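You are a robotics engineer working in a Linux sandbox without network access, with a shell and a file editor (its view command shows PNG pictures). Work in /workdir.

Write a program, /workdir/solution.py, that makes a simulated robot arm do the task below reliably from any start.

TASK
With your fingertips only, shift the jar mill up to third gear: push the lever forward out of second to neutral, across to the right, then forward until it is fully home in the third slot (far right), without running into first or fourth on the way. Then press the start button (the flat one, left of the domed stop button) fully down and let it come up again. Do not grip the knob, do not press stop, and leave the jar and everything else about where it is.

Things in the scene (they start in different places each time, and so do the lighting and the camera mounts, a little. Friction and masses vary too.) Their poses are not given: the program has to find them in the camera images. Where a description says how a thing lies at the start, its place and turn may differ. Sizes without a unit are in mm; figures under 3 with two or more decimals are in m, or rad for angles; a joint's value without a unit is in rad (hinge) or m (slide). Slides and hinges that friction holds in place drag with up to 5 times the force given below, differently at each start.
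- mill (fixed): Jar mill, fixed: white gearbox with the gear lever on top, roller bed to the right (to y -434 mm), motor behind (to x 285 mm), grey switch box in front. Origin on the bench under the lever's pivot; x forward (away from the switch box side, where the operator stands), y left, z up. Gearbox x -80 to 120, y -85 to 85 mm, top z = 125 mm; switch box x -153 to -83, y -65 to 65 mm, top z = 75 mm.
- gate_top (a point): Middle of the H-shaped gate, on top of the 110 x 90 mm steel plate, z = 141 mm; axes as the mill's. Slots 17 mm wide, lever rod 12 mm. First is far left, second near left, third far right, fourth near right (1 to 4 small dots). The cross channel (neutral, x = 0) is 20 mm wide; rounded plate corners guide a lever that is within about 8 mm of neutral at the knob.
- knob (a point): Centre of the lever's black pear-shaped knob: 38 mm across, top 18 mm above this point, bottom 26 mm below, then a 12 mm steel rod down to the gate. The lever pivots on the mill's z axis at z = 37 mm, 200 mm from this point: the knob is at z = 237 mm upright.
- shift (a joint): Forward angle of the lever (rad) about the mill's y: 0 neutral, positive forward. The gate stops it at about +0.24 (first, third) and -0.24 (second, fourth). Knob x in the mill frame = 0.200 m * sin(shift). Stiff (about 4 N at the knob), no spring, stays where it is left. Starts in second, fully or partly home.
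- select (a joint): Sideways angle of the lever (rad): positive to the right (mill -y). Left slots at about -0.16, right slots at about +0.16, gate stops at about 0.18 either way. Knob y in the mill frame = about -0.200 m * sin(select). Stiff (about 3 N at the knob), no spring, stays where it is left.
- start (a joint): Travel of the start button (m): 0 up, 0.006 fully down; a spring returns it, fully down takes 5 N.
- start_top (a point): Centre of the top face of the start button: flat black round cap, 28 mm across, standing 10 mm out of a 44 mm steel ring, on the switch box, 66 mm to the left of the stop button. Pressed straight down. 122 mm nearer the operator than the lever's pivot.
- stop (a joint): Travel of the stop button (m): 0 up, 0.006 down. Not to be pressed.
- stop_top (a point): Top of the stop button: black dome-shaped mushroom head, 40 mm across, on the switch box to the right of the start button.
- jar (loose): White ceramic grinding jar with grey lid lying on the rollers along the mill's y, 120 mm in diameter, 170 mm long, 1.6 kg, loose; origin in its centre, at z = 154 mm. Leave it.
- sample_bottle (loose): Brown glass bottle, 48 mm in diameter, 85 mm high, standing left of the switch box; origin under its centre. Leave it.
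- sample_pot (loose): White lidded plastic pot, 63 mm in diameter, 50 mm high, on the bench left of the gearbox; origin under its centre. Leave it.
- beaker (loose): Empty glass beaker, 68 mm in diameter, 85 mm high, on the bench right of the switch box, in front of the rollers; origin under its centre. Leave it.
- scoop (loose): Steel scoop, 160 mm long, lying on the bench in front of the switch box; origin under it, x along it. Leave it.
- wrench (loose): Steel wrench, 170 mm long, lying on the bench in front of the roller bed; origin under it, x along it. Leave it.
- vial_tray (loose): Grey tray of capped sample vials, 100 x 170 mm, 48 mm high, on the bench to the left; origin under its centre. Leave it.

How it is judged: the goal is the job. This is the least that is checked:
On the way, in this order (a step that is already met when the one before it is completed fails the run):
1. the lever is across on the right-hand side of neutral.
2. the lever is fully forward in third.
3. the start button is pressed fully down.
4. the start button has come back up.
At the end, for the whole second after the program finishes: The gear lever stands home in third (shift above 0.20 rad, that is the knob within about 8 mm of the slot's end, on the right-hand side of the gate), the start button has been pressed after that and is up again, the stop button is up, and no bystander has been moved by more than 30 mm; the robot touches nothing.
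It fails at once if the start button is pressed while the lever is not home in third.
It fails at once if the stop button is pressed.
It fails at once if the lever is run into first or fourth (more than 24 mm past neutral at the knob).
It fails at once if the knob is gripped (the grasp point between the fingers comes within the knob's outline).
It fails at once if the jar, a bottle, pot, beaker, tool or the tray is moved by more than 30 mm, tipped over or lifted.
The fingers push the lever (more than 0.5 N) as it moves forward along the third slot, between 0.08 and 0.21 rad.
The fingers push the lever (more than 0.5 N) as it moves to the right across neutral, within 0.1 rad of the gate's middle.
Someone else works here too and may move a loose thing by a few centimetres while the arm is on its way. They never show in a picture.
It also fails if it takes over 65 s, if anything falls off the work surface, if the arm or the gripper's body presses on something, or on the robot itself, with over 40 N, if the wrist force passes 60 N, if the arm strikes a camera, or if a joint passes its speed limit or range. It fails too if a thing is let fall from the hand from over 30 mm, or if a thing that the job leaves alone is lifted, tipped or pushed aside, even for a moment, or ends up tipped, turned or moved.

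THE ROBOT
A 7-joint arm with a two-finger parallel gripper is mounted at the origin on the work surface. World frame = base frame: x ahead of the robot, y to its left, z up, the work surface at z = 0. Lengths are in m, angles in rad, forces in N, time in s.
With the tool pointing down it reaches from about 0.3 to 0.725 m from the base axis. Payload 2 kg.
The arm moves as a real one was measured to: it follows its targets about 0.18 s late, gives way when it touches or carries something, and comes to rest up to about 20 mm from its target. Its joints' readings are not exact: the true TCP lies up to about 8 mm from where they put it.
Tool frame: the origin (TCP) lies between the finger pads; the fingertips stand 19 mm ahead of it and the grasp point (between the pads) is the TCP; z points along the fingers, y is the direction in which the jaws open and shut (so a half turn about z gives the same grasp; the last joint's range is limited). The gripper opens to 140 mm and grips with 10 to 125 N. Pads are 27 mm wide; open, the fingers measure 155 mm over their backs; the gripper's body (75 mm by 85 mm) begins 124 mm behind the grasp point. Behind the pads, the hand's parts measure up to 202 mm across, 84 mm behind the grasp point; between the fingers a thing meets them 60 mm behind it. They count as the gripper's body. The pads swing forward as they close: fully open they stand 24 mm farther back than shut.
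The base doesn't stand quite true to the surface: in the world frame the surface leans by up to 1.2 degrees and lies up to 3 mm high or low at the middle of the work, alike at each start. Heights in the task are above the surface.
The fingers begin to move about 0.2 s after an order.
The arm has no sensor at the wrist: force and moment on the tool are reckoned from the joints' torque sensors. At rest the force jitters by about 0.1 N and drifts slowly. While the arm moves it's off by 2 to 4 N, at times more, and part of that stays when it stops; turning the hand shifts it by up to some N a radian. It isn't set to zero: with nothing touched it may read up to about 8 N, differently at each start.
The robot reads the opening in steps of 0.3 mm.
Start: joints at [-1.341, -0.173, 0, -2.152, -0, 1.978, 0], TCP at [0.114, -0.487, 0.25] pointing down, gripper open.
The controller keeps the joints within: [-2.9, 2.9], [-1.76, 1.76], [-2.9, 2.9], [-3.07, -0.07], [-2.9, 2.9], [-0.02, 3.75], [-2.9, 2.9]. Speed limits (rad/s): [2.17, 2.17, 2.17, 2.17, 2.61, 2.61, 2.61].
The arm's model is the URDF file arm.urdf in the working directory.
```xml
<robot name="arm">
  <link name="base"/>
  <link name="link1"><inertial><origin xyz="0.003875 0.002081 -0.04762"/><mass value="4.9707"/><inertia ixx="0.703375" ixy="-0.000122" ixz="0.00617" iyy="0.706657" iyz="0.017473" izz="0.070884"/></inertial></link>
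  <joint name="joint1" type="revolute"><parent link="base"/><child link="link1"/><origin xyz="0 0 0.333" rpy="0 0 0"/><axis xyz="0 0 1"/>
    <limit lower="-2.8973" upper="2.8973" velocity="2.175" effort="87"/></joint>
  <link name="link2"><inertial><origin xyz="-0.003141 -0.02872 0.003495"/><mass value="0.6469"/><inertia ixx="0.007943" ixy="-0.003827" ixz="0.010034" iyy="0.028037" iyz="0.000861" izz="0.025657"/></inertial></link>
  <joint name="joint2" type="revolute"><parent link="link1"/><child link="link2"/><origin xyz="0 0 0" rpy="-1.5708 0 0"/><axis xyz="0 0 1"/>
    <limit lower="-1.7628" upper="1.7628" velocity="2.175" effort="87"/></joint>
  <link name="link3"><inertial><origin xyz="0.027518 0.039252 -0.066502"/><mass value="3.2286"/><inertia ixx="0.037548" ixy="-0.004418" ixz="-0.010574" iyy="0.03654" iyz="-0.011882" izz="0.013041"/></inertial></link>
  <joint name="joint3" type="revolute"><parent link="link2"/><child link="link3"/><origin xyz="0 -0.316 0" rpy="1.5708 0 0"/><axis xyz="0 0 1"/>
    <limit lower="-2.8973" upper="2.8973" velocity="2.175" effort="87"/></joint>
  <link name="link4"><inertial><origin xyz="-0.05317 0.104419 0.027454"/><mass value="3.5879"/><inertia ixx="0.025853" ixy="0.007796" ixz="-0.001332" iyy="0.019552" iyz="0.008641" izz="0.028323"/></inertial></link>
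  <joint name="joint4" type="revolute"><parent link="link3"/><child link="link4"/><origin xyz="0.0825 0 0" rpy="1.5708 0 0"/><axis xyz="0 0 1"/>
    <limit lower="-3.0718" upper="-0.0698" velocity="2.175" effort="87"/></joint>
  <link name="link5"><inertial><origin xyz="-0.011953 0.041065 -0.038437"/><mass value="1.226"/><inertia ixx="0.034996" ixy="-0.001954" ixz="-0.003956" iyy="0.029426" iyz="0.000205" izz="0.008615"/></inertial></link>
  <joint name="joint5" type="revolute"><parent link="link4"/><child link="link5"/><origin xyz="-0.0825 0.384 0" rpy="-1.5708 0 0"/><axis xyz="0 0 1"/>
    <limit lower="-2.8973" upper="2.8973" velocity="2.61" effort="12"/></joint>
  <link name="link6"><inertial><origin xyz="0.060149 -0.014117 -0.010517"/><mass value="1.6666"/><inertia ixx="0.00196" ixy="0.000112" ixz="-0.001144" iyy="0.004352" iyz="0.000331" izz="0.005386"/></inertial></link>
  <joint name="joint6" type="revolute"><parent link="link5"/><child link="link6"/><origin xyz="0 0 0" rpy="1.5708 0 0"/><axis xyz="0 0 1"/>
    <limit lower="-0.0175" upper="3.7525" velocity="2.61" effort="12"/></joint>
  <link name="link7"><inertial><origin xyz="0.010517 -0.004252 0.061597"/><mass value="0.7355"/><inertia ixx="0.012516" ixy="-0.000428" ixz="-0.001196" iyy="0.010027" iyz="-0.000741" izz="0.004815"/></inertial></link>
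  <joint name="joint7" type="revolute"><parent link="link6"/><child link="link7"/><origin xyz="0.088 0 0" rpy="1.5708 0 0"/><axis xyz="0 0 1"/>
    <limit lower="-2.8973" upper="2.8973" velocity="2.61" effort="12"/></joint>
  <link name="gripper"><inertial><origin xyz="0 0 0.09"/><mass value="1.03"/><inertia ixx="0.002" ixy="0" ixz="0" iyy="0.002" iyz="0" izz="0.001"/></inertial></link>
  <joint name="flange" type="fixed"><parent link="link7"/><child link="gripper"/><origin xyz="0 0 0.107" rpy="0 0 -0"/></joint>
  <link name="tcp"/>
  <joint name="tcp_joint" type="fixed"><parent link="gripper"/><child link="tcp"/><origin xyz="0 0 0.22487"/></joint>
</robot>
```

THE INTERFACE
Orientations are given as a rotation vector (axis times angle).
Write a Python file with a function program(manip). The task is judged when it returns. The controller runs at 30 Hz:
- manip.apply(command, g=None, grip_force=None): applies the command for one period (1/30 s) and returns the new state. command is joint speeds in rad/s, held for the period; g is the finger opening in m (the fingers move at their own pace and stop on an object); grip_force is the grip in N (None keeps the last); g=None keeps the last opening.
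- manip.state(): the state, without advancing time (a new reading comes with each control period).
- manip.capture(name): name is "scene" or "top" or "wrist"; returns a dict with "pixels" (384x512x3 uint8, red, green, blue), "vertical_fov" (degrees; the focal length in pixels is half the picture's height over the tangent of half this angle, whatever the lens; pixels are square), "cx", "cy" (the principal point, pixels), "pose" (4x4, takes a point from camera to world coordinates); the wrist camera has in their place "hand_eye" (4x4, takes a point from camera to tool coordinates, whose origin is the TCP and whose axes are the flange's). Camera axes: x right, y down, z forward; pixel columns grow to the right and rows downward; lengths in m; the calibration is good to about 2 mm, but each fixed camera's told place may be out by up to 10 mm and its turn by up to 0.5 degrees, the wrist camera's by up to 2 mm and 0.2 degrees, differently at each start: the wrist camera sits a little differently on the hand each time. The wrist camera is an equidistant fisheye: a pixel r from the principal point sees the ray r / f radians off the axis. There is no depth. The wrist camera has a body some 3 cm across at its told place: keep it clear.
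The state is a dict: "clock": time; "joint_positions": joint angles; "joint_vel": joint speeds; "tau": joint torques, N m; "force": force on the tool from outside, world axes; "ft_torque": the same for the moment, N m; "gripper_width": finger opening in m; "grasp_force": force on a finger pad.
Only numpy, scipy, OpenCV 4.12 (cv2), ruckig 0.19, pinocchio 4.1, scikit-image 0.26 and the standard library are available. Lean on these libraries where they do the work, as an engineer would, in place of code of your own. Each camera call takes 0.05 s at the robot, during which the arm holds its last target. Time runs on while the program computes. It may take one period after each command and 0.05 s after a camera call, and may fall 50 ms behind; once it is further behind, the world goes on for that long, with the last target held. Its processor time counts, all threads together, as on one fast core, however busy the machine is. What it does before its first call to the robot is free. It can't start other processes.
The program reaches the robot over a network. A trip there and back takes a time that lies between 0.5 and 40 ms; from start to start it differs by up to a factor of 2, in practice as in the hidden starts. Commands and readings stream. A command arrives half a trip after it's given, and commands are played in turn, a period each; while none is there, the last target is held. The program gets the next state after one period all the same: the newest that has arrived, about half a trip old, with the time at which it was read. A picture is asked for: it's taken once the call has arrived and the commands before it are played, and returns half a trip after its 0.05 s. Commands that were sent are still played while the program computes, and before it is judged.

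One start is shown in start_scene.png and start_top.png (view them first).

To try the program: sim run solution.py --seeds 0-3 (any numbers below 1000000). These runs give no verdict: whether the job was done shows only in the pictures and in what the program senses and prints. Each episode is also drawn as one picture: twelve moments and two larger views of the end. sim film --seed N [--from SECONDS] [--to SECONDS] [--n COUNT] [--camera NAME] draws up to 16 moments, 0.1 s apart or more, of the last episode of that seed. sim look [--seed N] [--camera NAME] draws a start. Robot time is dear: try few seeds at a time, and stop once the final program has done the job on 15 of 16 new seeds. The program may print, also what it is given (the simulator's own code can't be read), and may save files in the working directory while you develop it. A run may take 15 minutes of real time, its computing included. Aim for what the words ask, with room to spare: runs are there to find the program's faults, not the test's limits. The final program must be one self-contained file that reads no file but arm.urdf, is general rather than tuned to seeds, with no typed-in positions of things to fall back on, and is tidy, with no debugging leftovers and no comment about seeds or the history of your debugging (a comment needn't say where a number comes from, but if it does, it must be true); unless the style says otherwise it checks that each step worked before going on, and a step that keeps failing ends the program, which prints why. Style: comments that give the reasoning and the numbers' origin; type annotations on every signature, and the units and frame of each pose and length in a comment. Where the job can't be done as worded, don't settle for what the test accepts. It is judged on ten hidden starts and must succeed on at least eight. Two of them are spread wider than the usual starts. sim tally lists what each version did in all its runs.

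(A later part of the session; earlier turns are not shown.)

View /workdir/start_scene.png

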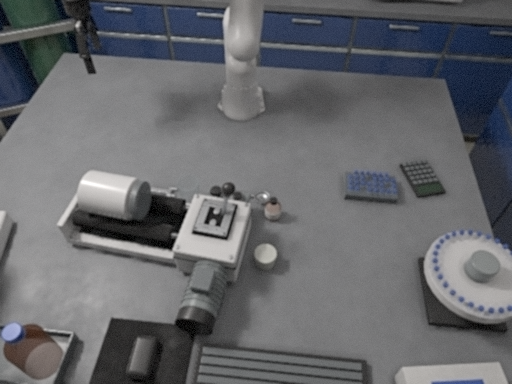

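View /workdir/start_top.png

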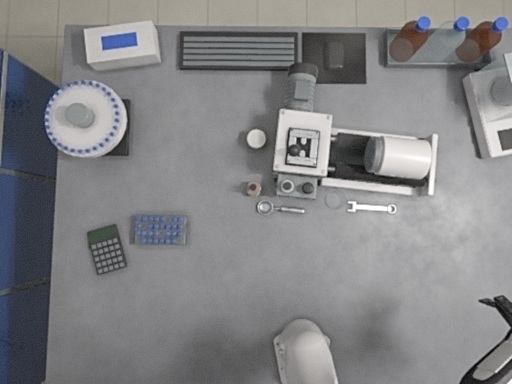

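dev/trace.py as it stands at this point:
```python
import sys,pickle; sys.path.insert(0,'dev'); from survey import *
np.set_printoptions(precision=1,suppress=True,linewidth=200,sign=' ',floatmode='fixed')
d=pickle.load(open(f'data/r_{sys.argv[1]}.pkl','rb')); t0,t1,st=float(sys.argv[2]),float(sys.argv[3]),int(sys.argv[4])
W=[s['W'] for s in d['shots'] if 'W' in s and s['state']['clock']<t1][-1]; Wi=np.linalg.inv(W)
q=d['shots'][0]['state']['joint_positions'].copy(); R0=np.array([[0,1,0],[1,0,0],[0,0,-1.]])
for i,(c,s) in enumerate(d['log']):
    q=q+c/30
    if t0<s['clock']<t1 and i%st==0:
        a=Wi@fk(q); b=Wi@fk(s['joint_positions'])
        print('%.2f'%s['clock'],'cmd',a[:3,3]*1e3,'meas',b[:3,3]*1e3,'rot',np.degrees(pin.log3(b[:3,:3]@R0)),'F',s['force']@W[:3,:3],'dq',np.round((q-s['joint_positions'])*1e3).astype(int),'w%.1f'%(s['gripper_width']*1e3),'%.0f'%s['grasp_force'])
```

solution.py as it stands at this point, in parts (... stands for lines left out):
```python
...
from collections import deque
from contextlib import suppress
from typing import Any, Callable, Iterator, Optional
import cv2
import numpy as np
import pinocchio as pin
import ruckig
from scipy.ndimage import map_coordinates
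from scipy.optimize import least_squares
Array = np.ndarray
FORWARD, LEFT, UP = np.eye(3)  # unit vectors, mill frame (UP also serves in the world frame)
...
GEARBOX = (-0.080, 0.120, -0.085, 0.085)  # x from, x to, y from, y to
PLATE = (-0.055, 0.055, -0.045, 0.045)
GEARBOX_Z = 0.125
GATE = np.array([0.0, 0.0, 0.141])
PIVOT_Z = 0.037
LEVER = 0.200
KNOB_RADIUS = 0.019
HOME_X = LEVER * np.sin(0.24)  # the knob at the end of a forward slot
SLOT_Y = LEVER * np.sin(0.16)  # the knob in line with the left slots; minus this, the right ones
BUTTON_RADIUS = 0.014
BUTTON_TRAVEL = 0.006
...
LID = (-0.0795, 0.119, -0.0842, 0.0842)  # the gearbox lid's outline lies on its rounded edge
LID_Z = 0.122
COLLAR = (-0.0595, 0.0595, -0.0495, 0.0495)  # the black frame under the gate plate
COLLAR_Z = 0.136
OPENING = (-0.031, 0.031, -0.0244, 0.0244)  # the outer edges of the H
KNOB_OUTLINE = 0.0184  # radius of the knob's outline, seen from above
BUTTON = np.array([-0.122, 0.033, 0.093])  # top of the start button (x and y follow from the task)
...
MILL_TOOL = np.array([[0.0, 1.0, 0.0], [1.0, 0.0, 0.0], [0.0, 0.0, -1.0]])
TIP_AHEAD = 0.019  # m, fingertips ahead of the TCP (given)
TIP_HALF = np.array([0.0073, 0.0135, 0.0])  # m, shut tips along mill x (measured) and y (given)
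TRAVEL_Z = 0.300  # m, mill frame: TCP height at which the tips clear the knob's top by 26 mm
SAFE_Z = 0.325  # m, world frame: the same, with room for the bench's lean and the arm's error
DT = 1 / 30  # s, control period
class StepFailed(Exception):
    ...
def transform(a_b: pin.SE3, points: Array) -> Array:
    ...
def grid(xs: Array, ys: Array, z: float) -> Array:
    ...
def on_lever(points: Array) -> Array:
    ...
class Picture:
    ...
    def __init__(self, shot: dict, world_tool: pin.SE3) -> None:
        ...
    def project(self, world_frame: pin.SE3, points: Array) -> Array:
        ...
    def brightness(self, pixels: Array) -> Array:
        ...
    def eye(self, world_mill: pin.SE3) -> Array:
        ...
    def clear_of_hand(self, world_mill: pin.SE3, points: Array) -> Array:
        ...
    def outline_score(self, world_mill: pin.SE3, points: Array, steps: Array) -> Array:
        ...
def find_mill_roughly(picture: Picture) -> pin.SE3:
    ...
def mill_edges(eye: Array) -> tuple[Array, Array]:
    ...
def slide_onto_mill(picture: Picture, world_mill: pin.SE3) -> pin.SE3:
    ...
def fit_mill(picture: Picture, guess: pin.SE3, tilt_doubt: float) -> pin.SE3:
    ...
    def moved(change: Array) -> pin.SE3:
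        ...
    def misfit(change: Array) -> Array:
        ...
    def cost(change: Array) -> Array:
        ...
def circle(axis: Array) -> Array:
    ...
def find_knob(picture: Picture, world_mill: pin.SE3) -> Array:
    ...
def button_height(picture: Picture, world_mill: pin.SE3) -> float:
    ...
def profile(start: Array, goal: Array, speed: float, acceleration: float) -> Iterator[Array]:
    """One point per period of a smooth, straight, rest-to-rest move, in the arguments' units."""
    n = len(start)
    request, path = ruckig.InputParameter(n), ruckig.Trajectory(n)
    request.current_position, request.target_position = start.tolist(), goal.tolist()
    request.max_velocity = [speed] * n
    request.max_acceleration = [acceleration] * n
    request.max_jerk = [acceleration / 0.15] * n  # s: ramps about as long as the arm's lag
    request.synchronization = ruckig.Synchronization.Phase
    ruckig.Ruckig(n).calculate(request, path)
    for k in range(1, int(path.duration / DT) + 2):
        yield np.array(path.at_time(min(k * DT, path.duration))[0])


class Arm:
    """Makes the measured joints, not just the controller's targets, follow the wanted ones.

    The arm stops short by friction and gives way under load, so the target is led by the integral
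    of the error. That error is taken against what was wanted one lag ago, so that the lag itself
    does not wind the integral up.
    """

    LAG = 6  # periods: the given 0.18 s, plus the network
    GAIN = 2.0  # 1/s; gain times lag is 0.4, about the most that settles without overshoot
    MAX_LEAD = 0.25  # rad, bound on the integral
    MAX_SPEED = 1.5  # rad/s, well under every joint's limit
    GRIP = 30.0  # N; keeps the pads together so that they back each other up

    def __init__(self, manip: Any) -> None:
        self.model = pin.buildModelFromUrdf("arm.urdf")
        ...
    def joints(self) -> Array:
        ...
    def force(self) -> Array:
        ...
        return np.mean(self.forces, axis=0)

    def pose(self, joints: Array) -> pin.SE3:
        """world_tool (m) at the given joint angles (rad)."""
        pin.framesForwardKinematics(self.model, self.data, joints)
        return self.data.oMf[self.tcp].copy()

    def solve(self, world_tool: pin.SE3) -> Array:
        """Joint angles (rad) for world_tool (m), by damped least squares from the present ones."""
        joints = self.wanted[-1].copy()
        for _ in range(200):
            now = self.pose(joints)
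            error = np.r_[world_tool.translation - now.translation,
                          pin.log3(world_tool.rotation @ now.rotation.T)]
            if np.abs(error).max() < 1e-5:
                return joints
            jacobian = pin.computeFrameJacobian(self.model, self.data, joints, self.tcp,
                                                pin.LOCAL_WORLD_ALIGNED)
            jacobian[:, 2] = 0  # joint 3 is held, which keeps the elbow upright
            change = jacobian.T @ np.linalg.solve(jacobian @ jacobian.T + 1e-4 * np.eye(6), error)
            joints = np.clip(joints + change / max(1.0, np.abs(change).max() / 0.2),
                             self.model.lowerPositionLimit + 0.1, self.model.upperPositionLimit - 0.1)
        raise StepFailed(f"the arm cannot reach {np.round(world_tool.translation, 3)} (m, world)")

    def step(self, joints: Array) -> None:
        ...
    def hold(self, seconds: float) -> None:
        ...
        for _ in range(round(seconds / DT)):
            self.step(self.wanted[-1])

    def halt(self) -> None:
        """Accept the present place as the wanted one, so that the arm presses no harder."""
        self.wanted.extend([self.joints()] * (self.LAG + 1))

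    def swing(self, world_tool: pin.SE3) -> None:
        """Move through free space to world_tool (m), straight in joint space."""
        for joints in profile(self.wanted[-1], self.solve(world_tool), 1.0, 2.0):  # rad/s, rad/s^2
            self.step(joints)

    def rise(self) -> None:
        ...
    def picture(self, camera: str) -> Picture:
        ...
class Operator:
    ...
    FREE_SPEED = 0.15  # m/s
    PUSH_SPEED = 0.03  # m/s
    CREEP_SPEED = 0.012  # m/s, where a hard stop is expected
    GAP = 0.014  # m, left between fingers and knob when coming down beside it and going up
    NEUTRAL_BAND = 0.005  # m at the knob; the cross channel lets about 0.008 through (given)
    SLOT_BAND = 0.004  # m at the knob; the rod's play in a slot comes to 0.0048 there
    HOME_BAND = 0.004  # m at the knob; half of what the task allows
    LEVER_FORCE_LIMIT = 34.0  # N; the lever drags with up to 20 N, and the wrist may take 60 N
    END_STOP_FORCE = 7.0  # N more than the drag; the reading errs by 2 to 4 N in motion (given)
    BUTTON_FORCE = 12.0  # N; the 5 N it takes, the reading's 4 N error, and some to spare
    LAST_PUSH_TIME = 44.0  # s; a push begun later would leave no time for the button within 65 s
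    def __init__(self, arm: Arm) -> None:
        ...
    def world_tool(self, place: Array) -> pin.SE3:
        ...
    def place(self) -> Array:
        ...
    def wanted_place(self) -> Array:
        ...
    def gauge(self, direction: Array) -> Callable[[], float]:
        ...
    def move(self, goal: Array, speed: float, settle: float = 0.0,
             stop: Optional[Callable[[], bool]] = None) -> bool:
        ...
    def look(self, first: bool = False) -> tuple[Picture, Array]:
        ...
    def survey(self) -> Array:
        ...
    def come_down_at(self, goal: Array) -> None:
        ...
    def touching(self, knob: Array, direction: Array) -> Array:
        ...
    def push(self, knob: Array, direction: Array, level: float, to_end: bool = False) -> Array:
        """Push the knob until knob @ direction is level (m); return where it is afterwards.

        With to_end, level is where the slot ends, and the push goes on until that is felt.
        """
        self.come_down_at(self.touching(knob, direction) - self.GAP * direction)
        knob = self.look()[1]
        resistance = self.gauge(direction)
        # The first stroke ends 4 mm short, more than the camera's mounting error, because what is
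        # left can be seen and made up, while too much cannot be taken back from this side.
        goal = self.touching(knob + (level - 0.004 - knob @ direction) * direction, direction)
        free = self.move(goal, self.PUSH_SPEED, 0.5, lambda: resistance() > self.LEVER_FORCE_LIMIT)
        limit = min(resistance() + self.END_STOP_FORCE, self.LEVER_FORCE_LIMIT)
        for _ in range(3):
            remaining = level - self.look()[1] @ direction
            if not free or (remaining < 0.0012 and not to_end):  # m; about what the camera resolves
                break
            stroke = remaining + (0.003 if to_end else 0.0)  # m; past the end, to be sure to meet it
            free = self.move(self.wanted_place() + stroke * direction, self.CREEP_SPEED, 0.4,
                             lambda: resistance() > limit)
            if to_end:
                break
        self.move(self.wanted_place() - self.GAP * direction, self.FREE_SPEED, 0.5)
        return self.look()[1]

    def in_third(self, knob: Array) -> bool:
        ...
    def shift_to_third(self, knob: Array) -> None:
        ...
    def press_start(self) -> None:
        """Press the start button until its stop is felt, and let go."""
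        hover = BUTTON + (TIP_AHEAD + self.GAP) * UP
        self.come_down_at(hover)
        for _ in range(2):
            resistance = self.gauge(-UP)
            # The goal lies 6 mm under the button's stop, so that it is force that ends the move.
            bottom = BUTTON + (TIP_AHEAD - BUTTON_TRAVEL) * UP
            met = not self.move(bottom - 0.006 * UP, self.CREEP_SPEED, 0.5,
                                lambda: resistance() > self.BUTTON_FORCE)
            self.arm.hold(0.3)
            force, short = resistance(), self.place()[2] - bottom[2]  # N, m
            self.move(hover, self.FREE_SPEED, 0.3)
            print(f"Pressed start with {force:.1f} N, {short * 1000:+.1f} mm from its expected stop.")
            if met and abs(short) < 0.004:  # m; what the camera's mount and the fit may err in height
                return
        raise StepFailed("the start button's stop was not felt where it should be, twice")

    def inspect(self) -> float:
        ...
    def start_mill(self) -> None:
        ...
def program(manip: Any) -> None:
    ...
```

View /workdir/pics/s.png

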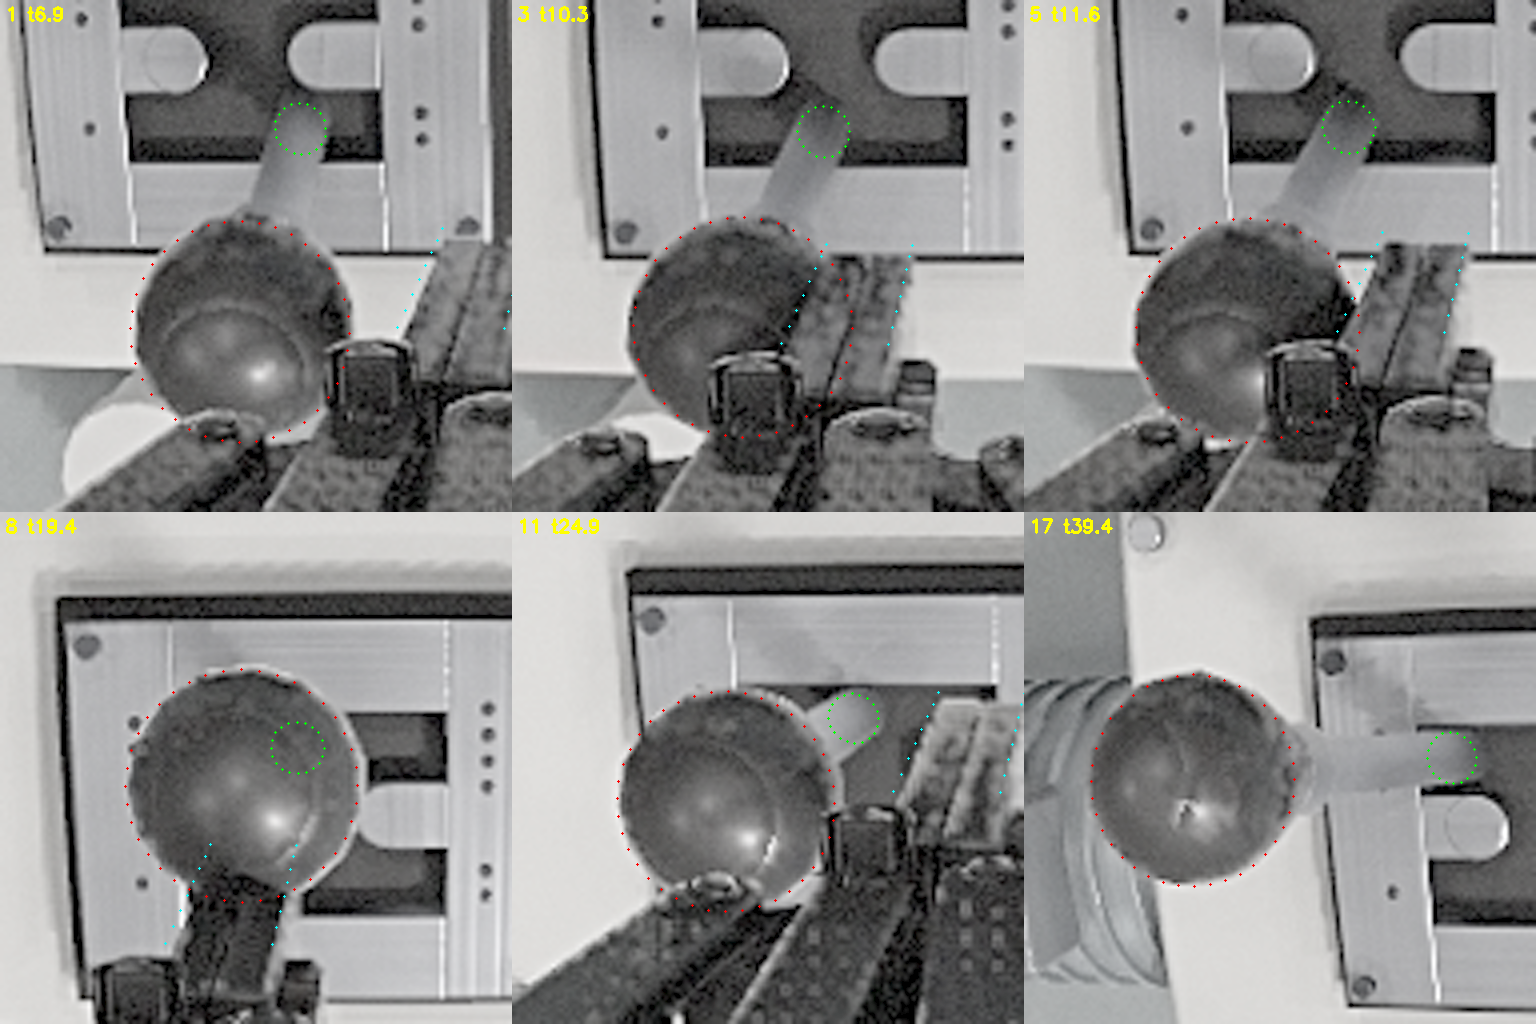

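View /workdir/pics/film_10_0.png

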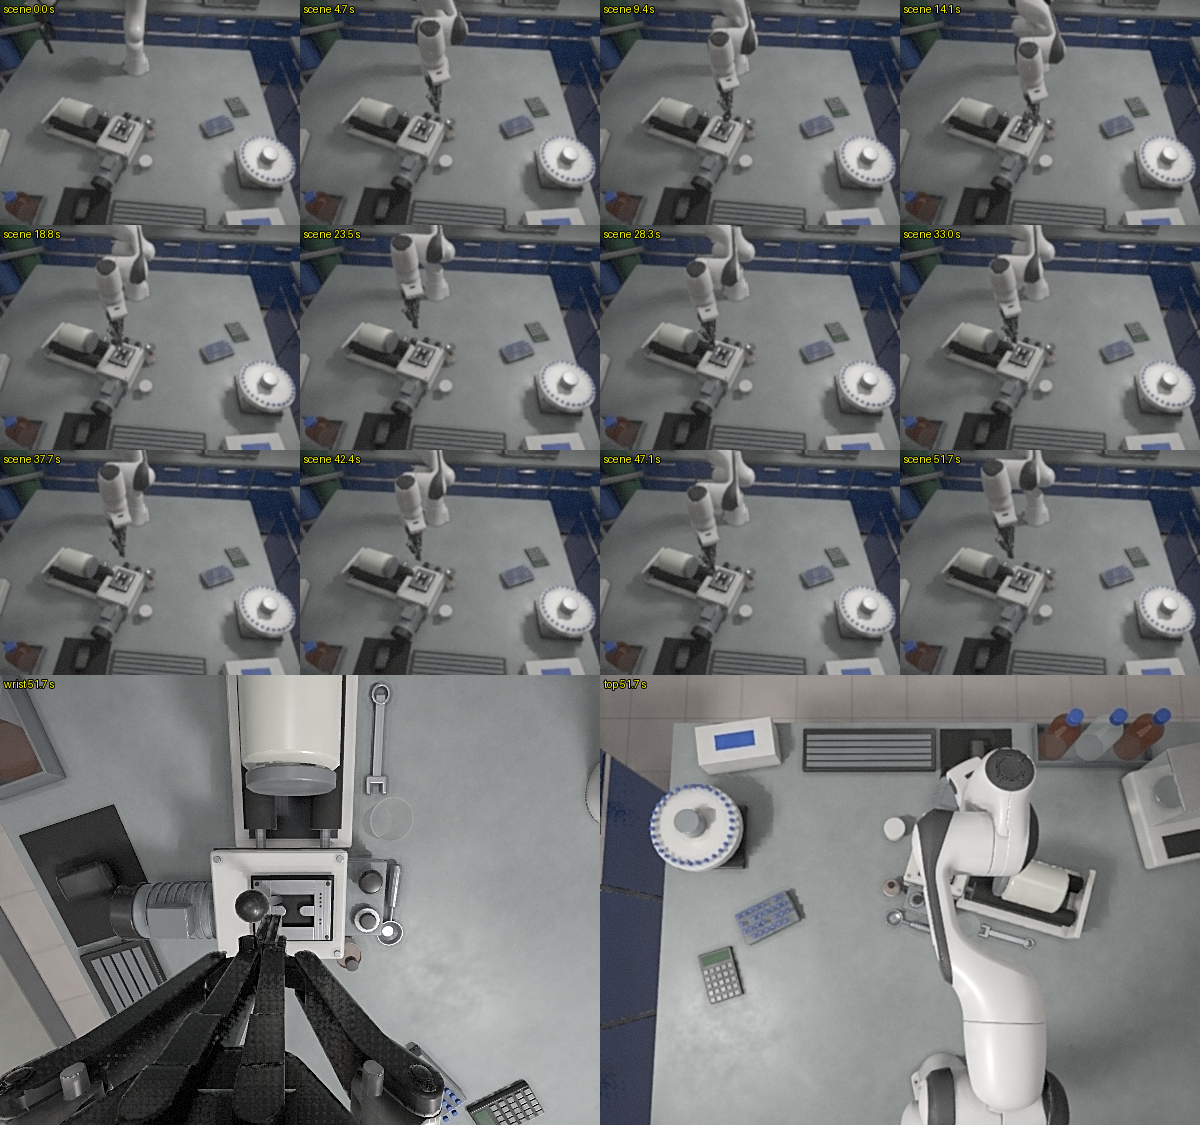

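```bash
cd /workdir; sed -i "s/'dq',np.round((q-s\['joint_positions'\])\*1e3).astype(int),//; s/'%.0f'%s\['grasp_force'\]/'%.2f'%s['grasp_force']/" dev/trace.py; python3 dev/trace.py 0.39992 14.7 19.4 3; echo; python3 dev/trace.py 0.39992 25.4 27.3 1 | cut -c1-5,29-; echo;python3 dev/trace.py 0.39992 32.7 36.6 3
```

```text
14.79 cmd [   3.3   74.9  247.1] meas [   5.0   78.0  243.7] rot [-0.1 -0.0 -0.2] F [-0.5 -5.5 -5.3] w-0.0 0.00
14.89 cmd [   3.3   72.8  246.9] meas [   4.6   77.8  243.7] rot [-0.1 -0.1 -0.2] F [-0.3 -5.5 -4.9] w-0.0 0.00
14.99 cmd [   3.4   70.0  246.7] meas [   4.5   77.2  243.3] rot [-0.1 -0.1 -0.2] F [-0.6 -5.0 -4.6] w-0.0 0.00
15.09 cmd [   3.5   67.0  246.6] meas [   4.7   75.6  242.8] rot [-0.1 -0.0 -0.4] F [-1.2 -4.9 -3.5] w-0.0 0.00
15.19 cmd [   3.6   63.9  246.6] meas [   5.0   72.9  242.3] rot [-0.1 -0.0 -0.6] F [-1.5 -4.9 -2.9] w-0.0 0.00
15.29 cmd [   3.6   60.8  246.7] meas [   5.4   69.6  242.1] rot [-0.1 -0.0 -0.8] F [-0.9 -5.0 -3.3] w-0.0 0.00
15.39 cmd [   3.6   57.7  246.8] meas [   5.6   66.2  242.2] rot [-0.1 -0.0 -0.9] F [-1.3 -5.2 -3.9] w-0.0 0.00
15.49 cmd [   3.5   54.8  246.9] meas [   5.8   62.8  242.4] rot [-0.1 -0.0 -0.8] F [-2.1 -5.0 -3.6] w-0.0 0.18
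15.59 cmd [   3.4   51.8  246.9] meas [   6.1   60.8  242.9] rot [-0.0 -0.1 -0.6] F [-1.3 -3.3 -4.8] w-0.0 1.36
15.69 cmd [   3.2   48.5  246.9] meas [   5.9   60.5  242.9] rot [ 0.0 -0.2 -0.4] F [-0.6 -1.7 -4.6] w-0.0 1.56
15.79 cmd [   3.1   44.7  246.8] meas [   5.8   59.9  243.0] rot [ 0.1 -0.3 -0.2] F [-0.6 -0.6 -4.8] w-0.0 1.86
15.89 cmd [   3.1   40.5  246.7] meas [   5.9   58.8  243.3] rot [ 0.2 -0.4 -0.1] F [-1.4  0.5 -4.6] w-0.0 2.45
15.99 cmd [   3.0   35.8  246.6] meas [   5.9   57.7  243.5] rot [ 0.4 -0.4  0.0] F [-1.7  1.8 -4.3] w-0.0 2.73
16.09 cmd [   2.9   30.9  246.4] meas [   5.9   55.2  244.0] rot [ 0.5 -0.4  0.1] F [-1.7  2.5 -3.7] w-0.0 2.82
16.19 cmd [   2.7   26.0  246.1] meas [   6.1   51.4  244.7] rot [ 0.5 -0.4  0.1] F [-1.1  1.9 -3.4] w-0.0 2.88
16.29 cmd [   2.6   21.3  245.6] meas [   6.3   46.8  245.5] rot [ 0.5 -0.4  0.1] F [-2.4  1.8 -1.9] w-0.0 2.90
16.39 cmd [   2.4   16.9  245.0] meas [   6.3   42.1  246.2] rot [ 0.5 -0.4  0.0] F [-3.0  1.1 -1.3] w-0.0 2.89
16.49 cmd [   2.3   12.9  244.3] meas [   6.2   37.5  246.7] rot [ 0.5 -0.3 -0.0] F [-1.5  2.1 -1.7] w-0.0 2.86
16.59 cmd [   2.2    9.1  243.5] meas [   6.1   33.4  247.1] rot [ 0.5 -0.3 -0.1] F [-1.4  2.2 -1.0] w-0.0 2.82
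16.69 cmd [   2.1    5.6  242.6] meas [   6.0   29.5  247.4] rot [ 0.5 -0.3 -0.1] F [-2.4  2.1 -0.8] w-0.0 2.79
16.79 cmd [   2.1    2.2  241.7] meas [   6.0   26.0  247.6] rot [ 0.5 -0.2 -0.1] F [-1.8  2.0 -1.3] w-0.0 2.75
16.89 cmd [  2.1  -1.1 240.8] meas [   5.9   22.7  247.7] rot [ 0.4 -0.2 -0.1] F [-0.7  1.5  0.5] w-0.0 2.71
16.99 cmd [  2.1  -4.4 239.8] meas [   5.9   19.5  247.8] rot [ 0.4 -0.2 -0.1] F [-0.5  0.6  0.6] w-0.0 2.66
17.09 cmd [  2.1  -7.6 238.8] meas [   5.7   16.3  247.4] rot [ 0.4 -0.1 -0.1] F [-0.7  1.4  2.2] w-0.0 2.62
17.19 cmd [  2.2 -10.8 238.0] meas [   5.6   13.0  246.6] rot [ 0.4  0.0 -0.1] F [-0.9  1.4  1.3] w-0.0 2.57
17.29 cmd [  2.4 -12.3 237.3] meas [   5.6    9.8  245.4] rot [ 0.3  0.1 -0.1] F [-0.6  0.3  1.0] w-0.0 2.51
17.39 cmd [  2.5 -12.5 236.9] meas [   5.7    6.9  244.1] rot [ 0.3  0.2 -0.2] F [-0.1 -0.8  1.0] w-0.0 2.44
17.49 cmd [  2.7 -12.5 236.7] meas [   5.6    5.1  243.1] rot [ 0.3  0.2 -0.2] F [-0.6 -2.3  0.5] w-0.0 2.37
17.59 cmd [  2.9 -12.3 236.8] meas [   5.6    4.7  242.4] rot [ 0.3  0.2 -0.2] F [-0.9 -2.2 -0.3] w-0.0 2.33
17.69 cmd [  3.1 -12.1 236.9] meas [   5.6    4.7  242.1] rot [ 0.3  0.2 -0.2] F [-1.2 -2.3 -0.4] w-0.0 2.32
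17.79 cmd [  3.3 -11.9 237.1] meas [   5.7    4.7  242.1] rot [ 0.3  0.2 -0.2] F [-1.5 -2.1 -0.3] w-0.0 2.31
18.00 cmd [  3.5 -11.7 237.2] meas [   5.7    4.7  242.1] rot [ 0.3  0.2 -0.2] F [-1.4 -2.1 -0.3] w-0.0 2.31
18.10 cmd [  3.7 -12.5 237.4] meas [   5.7    4.7  242.1] rot [ 0.3  0.2 -0.2] F [-1.3 -2.3 -0.3] w-0.0 2.31
18.20 cmd [  3.8 -13.4 237.5] meas [   5.7    4.7  242.1] rot [ 0.3  0.2 -0.2] F [-1.4 -2.2 -0.5] w-0.0 2.31
18.30 cmd [  3.9 -14.5 237.7] meas [   5.7    4.7  242.1] rot [ 0.3  0.2 -0.2] F [-1.2 -2.3 -0.5] w-0.0 2.31
18.40 cmd [  4.1 -15.9 237.9] meas [   5.7    4.7  242.1] rot [ 0.3  0.2 -0.2] F [-1.3 -2.4 -0.7] w-0.0 2.31
18.50 cmd [  4.2 -17.5 238.0] meas [   5.7    4.7  242.1] rot [ 0.3  0.2 -0.2] F [-1.2 -2.4 -0.5] w-0.0 2.32
18.60 cmd [  4.3 -19.3 238.2] meas [   5.6    4.5  242.1] rot [ 0.3  0.2 -0.2] F [-1.2 -2.2 -0.6] w-0.0 2.37
18.70 cmd [  4.4 -21.2 238.3] meas [   5.6    3.7  242.1] rot [ 0.3  0.1 -0.2] F [-1.4 -1.8 -1.2] w-0.0 2.38
18.80 cmd [  4.5 -23.2 238.5] meas [   5.6    2.3  242.1] rot [ 0.3  0.1 -0.2] F [-1.8 -1.3 -1.5] w-0.0 2.38
18.90 cmd [  4.7 -24.5 238.6] meas [   5.6    0.5  242.0] rot [ 0.3  0.2 -0.2] F [-0.5 -1.5 -1.7] w-0.0 2.37
19.00 cmd [  4.8 -25.1 238.8] meas [  5.6  -1.4 241.8] rot [ 0.3  0.2 -0.2] F [-0.4 -1.9 -1.8] w-0.0 2.35
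19.10 cmd [  5.0 -25.5 239.1] meas [  5.6  -2.8 241.7] rot [ 0.3  0.2 -0.2] F [ 0.1 -1.4 -1.6] w-0.0 2.32
19.20 cmd [  5.2 -25.7 239.3] meas [  5.6  -3.1 241.7] rot [ 0.3  0.2 -0.2] F [-0.3 -0.1 -1.6] w-0.0 2.67
19.30 cmd [  5.4 -25.9 239.6] meas [  5.6  -3.1 241.7] rot [ 0.3  0.2 -0.2] F [-0.3 -0.2 -1.9] w-0.0 2.79

25.43] meas [-25.3 -30.4 239.5] rot [ 0.2 -0.8 -0.0] F [-2.0 -5.2 -3.2] w0.0 0.00
25.47] meas [-23.9 -30.4 239.3] rot [ 0.2 -0.9  0.0] F [-2.0 -5.5 -3.4] w0.0 0.00
25.50] meas [-22.5 -30.3 239.0] rot [ 0.3 -0.9  0.0] F [-2.4 -5.4 -2.6] w0.0 0.00
25.53] meas [-21.2 -30.2 238.8] rot [ 0.3 -0.9  0.0] F [-3.5 -6.0 -1.8] w-0.0 0.35
25.57] meas [-20.2 -30.2 238.5] rot [ 0.2 -0.9  0.0] F [-3.2 -6.2 -2.0] w-0.0 0.51
25.60] meas [-19.7 -30.3 238.3] rot [ 0.2 -0.7 -0.0] F [-3.7 -6.1 -1.1] w-0.0 1.01
25.63] meas [-19.5 -30.4 238.3] rot [ 0.2 -0.6 -0.0] F [-4.3 -6.0 -0.8] w-0.0 1.10
25.67] meas [-19.4 -30.4 238.4] rot [ 0.2 -0.4 -0.0] F [-4.1 -5.9 -1.3] w-0.0 1.15
25.70] meas [-19.3 -30.3 238.5] rot [ 0.2 -0.3 -0.0] F [-4.4 -6.1 -1.4] w-0.0 1.18
25.73] meas [-19.1 -30.2 238.5] rot [ 0.2 -0.2  0.0] F [-4.7 -5.9 -0.8] w-0.0 1.25
25.77] meas [-18.9 -30.2 238.5] rot [ 0.1 -0.0  0.0] F [-5.0 -6.1 -0.3] w-0.0 1.37
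25.80] meas [-18.6 -30.3 238.5] rot [ 0.1  0.1  0.0] F [-5.3 -6.0 -0.7] w-0.0 1.50
25.83] meas [-18.4 -30.3 238.5] rot [ 0.1  0.2  0.0] F [-5.5 -6.0 -0.5] w-0.0 1.64
25.87] meas [-18.1 -30.3 238.5] rot [ 0.1  0.3  0.0] F [-6.2 -5.9 -0.5] w-0.0 1.79
25.90] meas [-17.8 -30.3 238.6] rot [ 0.1  0.4  0.0] F [-6.3 -6.1 -0.6] w-0.0 1.95
25.93] meas [-17.4 -30.3 238.6] rot [ 0.0  0.5  0.0] F [-6.5 -6.2 -0.1] w-0.0 2.11
25.97] meas [-17.1 -30.4 238.6] rot [ 0.0  0.6  0.0] F [-6.6 -6.4  0.3] w-0.0 2.29
26.00] meas [-16.8 -30.4 238.6] rot [ 0.0  0.7  0.0] F [-7.0 -6.1  0.8] w-0.0 2.46
26.03] meas [-16.4 -30.4 238.6] rot [-0.0  0.8  0.0] F [-7.3 -5.8  1.1] w-0.0 2.62
26.07] meas [-16.0 -30.4 238.7] rot [-0.0  0.9  0.0] F [-7.5 -5.9  1.1] w-0.0 2.61
26.10] meas [-15.3 -30.4 238.7] rot [-0.0  0.9  0.0] F [-7.3 -6.1  0.9] w-0.0 2.63
26.13] meas [-14.5 -30.4 238.7] rot [-0.0  0.9  0.0] F [-7.2 -6.4  0.5] w-0.0 2.64
26.17] meas [-13.5 -30.4 238.7] rot [-0.0  0.9  0.0] F [-7.4 -6.5  0.2] w-0.0 2.65
26.20] meas [-12.3 -30.4 238.8] rot [-0.0  0.9  0.0] F [-7.6 -7.1 -0.1] w-0.0 2.65
26.23] meas [-11.1 -30.4 238.8] rot [-0.0  0.9  0.0] F [-7.7 -6.8 -0.5] w-0.0 2.64
26.27] meas [ -9.7 -30.4 238.8] rot [-0.0  0.8  0.0] F [-7.7 -6.9 -0.9] w-0.0 2.64
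26.30] meas [ -8.2 -30.4 238.8] rot [ 0.0  0.8  0.0] F [-7.6 -6.7 -1.6] w-0.0 2.63
26.33] meas [ -6.7 -30.4 238.8] rot [ 0.0  0.7  0.0] F [-8.0 -7.0 -1.1] w-0.0 2.62
26.37] meas [ -5.1 -30.4 238.7] rot [ 0.0  0.7 -0.0] F [-7.8 -7.3 -1.2] w-0.0 2.60
26.40] meas [ -3.5 -30.5 238.7] rot [ 0.1  0.6 -0.0] F [-8.5 -7.4 -1.0] w-0.0 2.58
26.43] meas [ -1.9 -30.5 238.7] rot [ 0.1  0.6 -0.0] F [-8.2 -8.0 -0.7] w-0.0 2.57
26.47] meas [ -0.3 -30.5 238.6] rot [ 0.1  0.5 -0.0] F [-7.4 -7.8 -0.8] w-0.0 2.55
26.50] meas [  1.2 -30.5 238.5] rot [ 0.1  0.4 -0.0] F [-8.4 -7.7 -0.2] w-0.0 2.53
26.53] meas [  2.8 -30.5 238.4] rot [ 0.1  0.4 -0.0] F [-8.0 -7.2 -0.5] w-0.0 2.51
26.57] meas [  4.4 -30.5 238.3] rot [ 0.1  0.3 -0.0] F [-8.0 -7.6 -0.6] w-0.0 2.49
26.60] meas [  5.9 -30.4 238.2] rot [ 0.1  0.3 -0.1] F [-8.0 -8.2 -1.1] w-0.0 2.47
26.63] meas [  7.4 -30.4 238.1] rot [ 0.2  0.2 -0.1] F [-7.9 -8.0 -1.5] w-0.0 2.46
26.67] meas [  8.8 -30.4 238.0] rot [ 0.2  0.2 -0.1] F [-7.9 -7.6 -1.4] w-0.0 2.44
26.70] meas [ 10.2 -30.4 237.9] rot [ 0.2  0.2 -0.1] F [-8.1 -7.6 -1.4] w-0.0 2.43
26.73] meas [ 11.6 -30.4 237.7] rot [ 0.2  0.1 -0.1] F [-7.4 -8.0 -1.6] w-0.0 2.41
26.77] meas [ 12.9 -30.4 237.6] rot [ 0.2  0.1 -0.1] F [-6.9 -8.0 -1.4] w-0.0 2.40
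26.80] meas [ 14.1 -30.4 237.5] rot [ 0.2  0.1 -0.1] F [-6.6 -8.0 -0.9] w-0.0 2.38
26.83] meas [ 15.3 -30.4 237.3] rot [ 0.2  0.1 -0.1] F [-6.4 -8.5 -0.9] w-0.0 2.36
26.87] meas [ 16.4 -30.4 237.2] rot [ 0.2  0.1 -0.1] F [-7.0 -8.7 -1.0] w-0.0 2.34
26.90] meas [ 17.3 -30.3 237.1] rot [ 0.2  0.0 -0.1] F [-6.9 -8.8 -0.9] w-0.0 2.31
26.93] meas [ 18.1 -30.3 236.9] rot [ 0.2  0.0 -0.1] F [-6.8 -8.1 -1.1] w-0.0 2.29
26.97] meas [ 18.8 -30.3 236.8] rot [ 0.2  0.0 -0.1] F [-7.0 -8.2 -1.0] w-0.0 2.27
27.00] meas [ 19.4 -30.2 236.8] rot [ 0.2  0.0 -0.1] F [-7.0 -7.9 -0.8] w-0.0 2.26
27.03] meas [ 19.7 -30.2 236.7] rot [ 0.2  0.0 -0.1] F [-6.9 -7.9 -0.4] w-0.0 2.58
27.07] meas [ 19.7 -30.2 236.7] rot [ 0.2  0.0 -0.1] F [-7.0 -7.9 -0.7] w-0.0 2.53
27.10] meas [ 19.7 -30.3 236.8] rot [ 0.2  0.1 -0.1] F [-6.6 -7.6 -1.7] w-0.0 2.37
27.13] meas [ 19.6 -30.3 236.7] rot [ 0.2  0.1 -0.1] F [-6.5 -7.8 -1.5] w-0.0 2.30
27.17] meas [ 19.6 -30.3 236.7] rot [ 0.2  0.1 -0.1] F [-6.5 -7.7 -1.2] w-0.0 2.31
27.20] meas [ 19.6 -30.3 236.7] rot [ 0.2  0.1 -0.1] F [-6.6 -7.7 -1.3] w-0.0 2.33
27.23] meas [ 19.6 -30.3 236.7] rot [ 0.2  0.1 -0.1] F [-6.6 -7.6 -1.4] w-0.0 2.32
27.27] meas [ 19.6 -30.3 236.7] rot [ 0.2  0.1 -0.1] F [-6.6 -7.6 -1.3] w-0.0 2.33

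32.73 cmd [  2.6 -32.1 242.8] meas [  0.0 -29.1 237.0] rot [-0.0 -0.0  0.3] F [-1.0 -5.7 -4.1] w-0.0 0.00
32.83 cmd [  5.2 -32.1 243.0] meas [  0.0 -29.1 237.0] rot [-0.0 -0.0  0.3] F [-1.2 -5.8 -4.0] w-0.0 0.00
32.93 cmd [  8.7 -32.3 243.2] meas [  0.1 -29.1 237.1] rot [-0.0 -0.0  0.3] F [-1.3 -6.0 -3.9] w-0.0 0.00
33.03 cmd [ 12.3 -32.4 243.3] meas [  0.5 -29.0 237.5] rot [ 0.0 -0.1  0.3] F [-1.5 -5.7 -4.1] w-0.0 0.00
33.13 cmd [ 16.4 -32.6 243.3] meas [  1.6 -28.8 238.9] rot [ 0.1 -0.2  0.3] F [-1.8 -5.1 -4.2] w-0.0 0.00
33.23 cmd [ 20.7 -33.0 242.9] meas [  4.1 -28.5 240.7] rot [ 0.1 -0.5  0.2] F [-1.8 -5.7 -3.6] w-0.0 0.00
33.33 cmd [ 23.1 -33.2 242.1] meas [  8.0 -28.4 241.7] rot [ 0.2 -0.7  0.1] F [-1.3 -4.6 -3.4] w-0.0 0.00
33.43 cmd [ 24.2 -33.5 241.3] meas [ 12.4 -28.4 241.4] rot [ 0.2 -0.9  0.0] F [-1.2 -5.0 -2.3] w-0.0 0.00
33.53 cmd [ 24.9 -33.8 240.6] meas [ 16.0 -28.4 239.9] rot [ 0.2 -0.9 -0.0] F [-2.5 -4.5 -3.2] w-0.0 0.02
33.63 cmd [ 24.9 -34.1 240.2] meas [ 18.3 -28.3 238.3] rot [ 0.2 -0.9 -0.1] F [-3.9 -4.9 -1.9] w-0.0 1.10
33.73 cmd [ 24.7 -34.4 240.1] meas [ 18.3 -28.4 237.9] rot [ 0.1 -0.7 -0.1] F [-4.1 -4.6 -1.8] w-0.0 1.12
33.83 cmd [ 24.5 -34.7 240.0] meas [ 18.0 -28.5 238.0] rot [ 0.1 -0.5 -0.1] F [-3.3 -4.5 -2.2] w-0.0 0.95
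34.00 cmd [ 24.5 -35.0 239.9] meas [ 18.0 -28.6 238.0] rot [ 0.0 -0.4 -0.1] F [-3.3 -4.8 -2.0] w-0.0 0.95
34.10 cmd [ 25.5 -35.2 239.8] meas [ 18.1 -28.6 238.0] rot [ 0.0 -0.3 -0.1] F [-3.5 -4.7 -2.1] w-0.0 0.97
34.20 cmd [ 26.5 -35.5 239.7] meas [ 18.1 -28.7 238.0] rot [-0.0 -0.2 -0.1] F [-3.6 -4.5 -2.1] w-0.0 1.01
34.30 cmd [ 27.7 -35.7 239.6] meas [ 18.4 -28.8 237.9] rot [-0.0 -0.1 -0.1] F [-3.8 -4.3 -1.8] w-0.0 1.16
34.40 cmd [ 29.0 -35.9 239.5] meas [ 18.8 -29.0 237.9] rot [-0.1 -0.0 -0.2] F [-3.7 -4.3 -2.1] w-0.0 1.33
34.50 cmd [ 30.5 -36.0 239.4] meas [ 19.1 -29.1 237.8] rot [-0.1  0.1 -0.2] F [-4.2 -4.4 -1.4] w-0.0 1.52
34.60 cmd [ 32.0 -36.2 239.4] meas [ 19.5 -29.2 237.8] rot [-0.1  0.2 -0.2] F [-4.7 -4.1 -1.1] w-0.0 1.73
34.70 cmd [ 32.7 -36.3 239.3] meas [ 20.0 -29.3 237.7] rot [-0.2  0.3 -0.2] F [-5.5 -3.7 -0.3] w-0.0 1.95
34.80 cmd [ 33.5 -36.4 239.3] meas [ 20.2 -29.4 237.7] rot [-0.2  0.4 -0.2] F [-5.8 -3.8 -0.3] w-0.0 2.22
34.90 cmd [ 34.4 -36.5 239.3] meas [ 20.3 -29.4 237.7] rot [-0.2  0.5 -0.2] F [-6.0 -3.9 -0.2] w-0.0 2.35
35.00 cmd [ 35.2 -36.6 239.2] meas [ 20.4 -29.4 237.7] rot [-0.2  0.5 -0.2] F [-6.2 -3.6 -0.3] w-0.0 2.51
35.10 cmd [ 36.0 -36.6 239.2] meas [ 20.4 -29.4 237.7] rot [-0.2  0.5 -0.2] F [-6.4 -3.4 -0.2] w-0.0 2.62
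35.20 cmd [ 35.3 -36.7 239.2] meas [ 20.4 -29.5 237.7] rot [-0.2  0.5 -0.2] F [-6.8 -3.4 -0.4] w-0.0 2.70
35.30 cmd [ 31.2 -36.6 239.3] meas [ 20.4 -29.6 237.7] rot [-0.2  0.5 -0.1] F [-6.9 -3.4 -0.5] w-0.0 2.77
35.40 cmd [ 26.7 -36.6 239.4] meas [ 20.4 -29.6 237.7] rot [-0.2  0.5 -0.1] F [-6.8 -3.6 -0.5] w-0.0 2.77
35.50 cmd [ 24.5 -36.5 239.5] meas [ 20.4 -29.6 237.6] rot [-0.2  0.5 -0.0] F [-6.4 -3.9  0.5] w-0.0 2.65
35.60 cmd [ 23.2 -36.5 239.5] meas [ 20.0 -29.7 237.6] rot [-0.2  0.6  0.0] F [-5.0 -4.1 -0.3] w-0.0 1.93
35.70 cmd [ 21.4 -36.5 239.4] meas [ 19.3 -29.8 237.7] rot [-0.2  0.6  0.0] F [-3.8 -3.7 -0.7] w-0.0 1.55
35.80 cmd [ 19.7 -36.5 239.4] meas [ 18.4 -30.0 237.8] rot [-0.2  0.6  0.1] F [-3.0 -4.0 -1.3] w-0.0 1.11
35.90 cmd [ 18.1 -36.4 239.4] meas [ 17.9 -30.0 237.5] rot [-0.2  0.5  0.1] F [-2.6 -4.7 -1.1] w-0.0 0.87
36.00 cmd [ 16.6 -36.3 239.4] meas [ 17.4 -30.1 236.9] rot [-0.2  0.3  0.1] F [-1.8 -5.0 -0.5] w-0.0 0.63
36.17 cmd [ 15.2 -36.2 239.6] meas [ 16.6 -30.6 236.1] rot [-0.1  0.0  0.1] F [-0.0 -4.9 -0.8] w-0.0 0.22
36.27 cmd [ 14.0 -36.1 241.4] meas [ 16.2 -31.1 235.7] rot [-0.0 -0.1  0.1] F [ 0.3 -4.8 -1.7] w-0.0 0.06
36.37 cmd [ 12.9 -35.8 248.3] meas [ 15.8 -31.6 235.7] rot [-0.0 -0.2  0.1] F [ 0.2 -4.9 -2.3] w-0.0 0.00
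36.47 cmd [ 11.9 -35.5 260.8] meas [ 15.9 -31.7 237.5] rot [ 0.0 -0.3  0.1] F [-0.7 -4.4 -3.6] w-0.0 0.00
36.57 cmd [ 10.9 -35.2 276.4] meas [ 16.6 -31.6 242.4] rot [ 0.1 -0.7  0.1] F [-1.2 -4.9 -4.7] w-0.0 0.29
```

```bash
cd /workdir; python3 - <<'E'
s=open('solution.py').read()
s=s.replace('''    def solve(self, world_tool: pin.SE3) -> Array:
        """Joint angles (rad) for world_tool (m), by damped least squares from the present ones."""
        joints = self.wanted[-1].copy()
''','''    def solve(self, world_tool: pin.SE3, near: Optional[Array] = None) -> Array:
        """Joint angles (rad) for world_tool (m), close to near or else to the last wanted ones."""
        joints = self.wanted[-1] if near is None else near
''')
s=s.replace('''        for joints in profile(self.wanted[-1], self.solve(world_tool), 1.0, 2.0):  # rad/s, rad/s^2
''','''        goal = self.solve(world_tool, self.WORK_POSTURE)
        for joints in profile(self.wanted[-1], goal, 1.0, 2.0):  # rad/s, rad/s^2
''')
s=s.replace('''back each other up
''','''back each other up
    # rad: reaching ahead, hand down and turned a quarter; picks the way round that joint 7 turns.
    WORK_POSTURE = np.array([0.0, 0.3, 0.0, -1.6, 0.0, 1.9, -np.pi / 2])
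''')
s=s.replace("LAG = 6  # periods: the given 0.18 s, plus the network","LAG = 8  # periods: 0.23 s measured from command to reading, and room for a slower network")
s=s.replace('''    def swing(self''','''    def relax(self) -> None:
        """Drop the lead that a load has built up; left to unwind, it would delay a retreat."""
        self.halt()
        self.lead = np.zeros(7)

    def swing(self''')
s=s.replace('''        self.move(self.wanted_place() - self.GAP * direction''','''        self.arm.relax()
        self.move(self.wanted_place() - self.GAP * direction''')
s=s.replace('''            self.move(hover, self.FREE_SPEED, 0.3)''','''            self.arm.relax()
            self.move(hover, self.FREE_SPEED, 0.3)''')
s=s.replace("self.move(self.wanted_place() + stroke","self.move(self.wanted_place() + ((self.place() - self.wanted_place()) @ direction) * direction + stroke")
open('solution.py','w').write(s)
E
cat > dev/exp.py <<'E'

def firm(self,knob,d,level):
    self.come_down_at(self.touching(knob,d)-self.GAP*d); knob=self.look()[1]; r=self.gauge(d)
    goal=self.touching(knob+(level-.006-knob@d)*d,d); self.move(goal,.03,.3,lambda:r()>30); self.look()
    for F in (10,16,24):
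        self.move(goal+.02*d,.012,.5,lambda:r()>F); self.arm.hold(.3); print('F',F,r(),self.arm.state['grasp_force'],self.place()*1e3); self.look()
    self.arm.relax(); self.move(self.wanted_place()-.02*d,.15,.5); return self.look()[1]
def shift(self,knob):
    knob=self.push(knob,FORWARD,0.); knob=firm(self,knob,-LEFT,SLOT_Y); knob=firm(self,knob,FORWARD,HOME_X)
Operator.shift_to_third=shift; Operator.HOME_BAND=.007
E
cat solution.py dev/exp.py dev/tail.py > dev/logged.py; sim run dev/logged.py --seeds 3
```

```text
seed 3: ran (21.69 s, 0.18 s of it while the program computed)
  peaks (forces smoothed over 0.04 s; joint_speed as a share of its limit): {'wrist_N': 8.05, 'joint_speed': 0.46}
  printed:
      t4.0 gate [631.5  98.7 140.6] [-1.1 -0.9  3.3] knob [-40.8  32.9] sc 0.95 tcp-knob [16.5 27.4 97.5] F [-1.2 -1.7 -0.4]
      t7.1 gate [630.3  98.7 142.1] [-1.1 -0.9  3.3] knob [-40.9  31.7] sc 0.75 tcp-knob [-41.3  -0.1   6.2] F [-1.1 -0.3  2.5]
      t9.5 gate [630.6  97.5 141.5] [-1.1 -0.9  3.4] knob [-7.2 31.8] sc 0.57 tcp-knob [-20.8   1.1   9.7] F [-7.8  0.4  4.3]
      t10.9 gate [630.7  97.4 141.4] [-1.2 -0.8  3.3] knob [ 0.2 31.5] sc 0.58 tcp-knob [-20.6   1.    6.5] F [-7.8  0.3  4.9]
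      t11.9 gate [630.   97.6 142.2] [-1.2 -0.8  3.4] knob [-43.9 -34.6] sc 0.49 tcp-knob [11.5 65.   9.9] F [-0.6 -0.5 -2.1]
      t14.9 gate [630.   97.9 141.3] [-1.2 -0.8  3.3] knob [-46.5 -41.4] sc 0.46 tcp-knob [ 2.2 52.4 11.7] F [-2.9 -0.4 -0.6]
      t15.6 gate [629.8  98.  141.2] [-1.2 -0.8  3.6] knob [-48.5 -41.9] sc 0.44 tcp-knob [ 3.7 48.   9.2] F [-0.9 -0.1 -0.1]
    F 10 1.794473564425529 0.0 [-46.6 -13.  236.8]
    Stopped: in three wrist pictures running, the knob cannot be made out (outline score 0.37).
    0.40515
seed 3 drawn, picture: /workdir/pics/film_11_3.png
1 run
```

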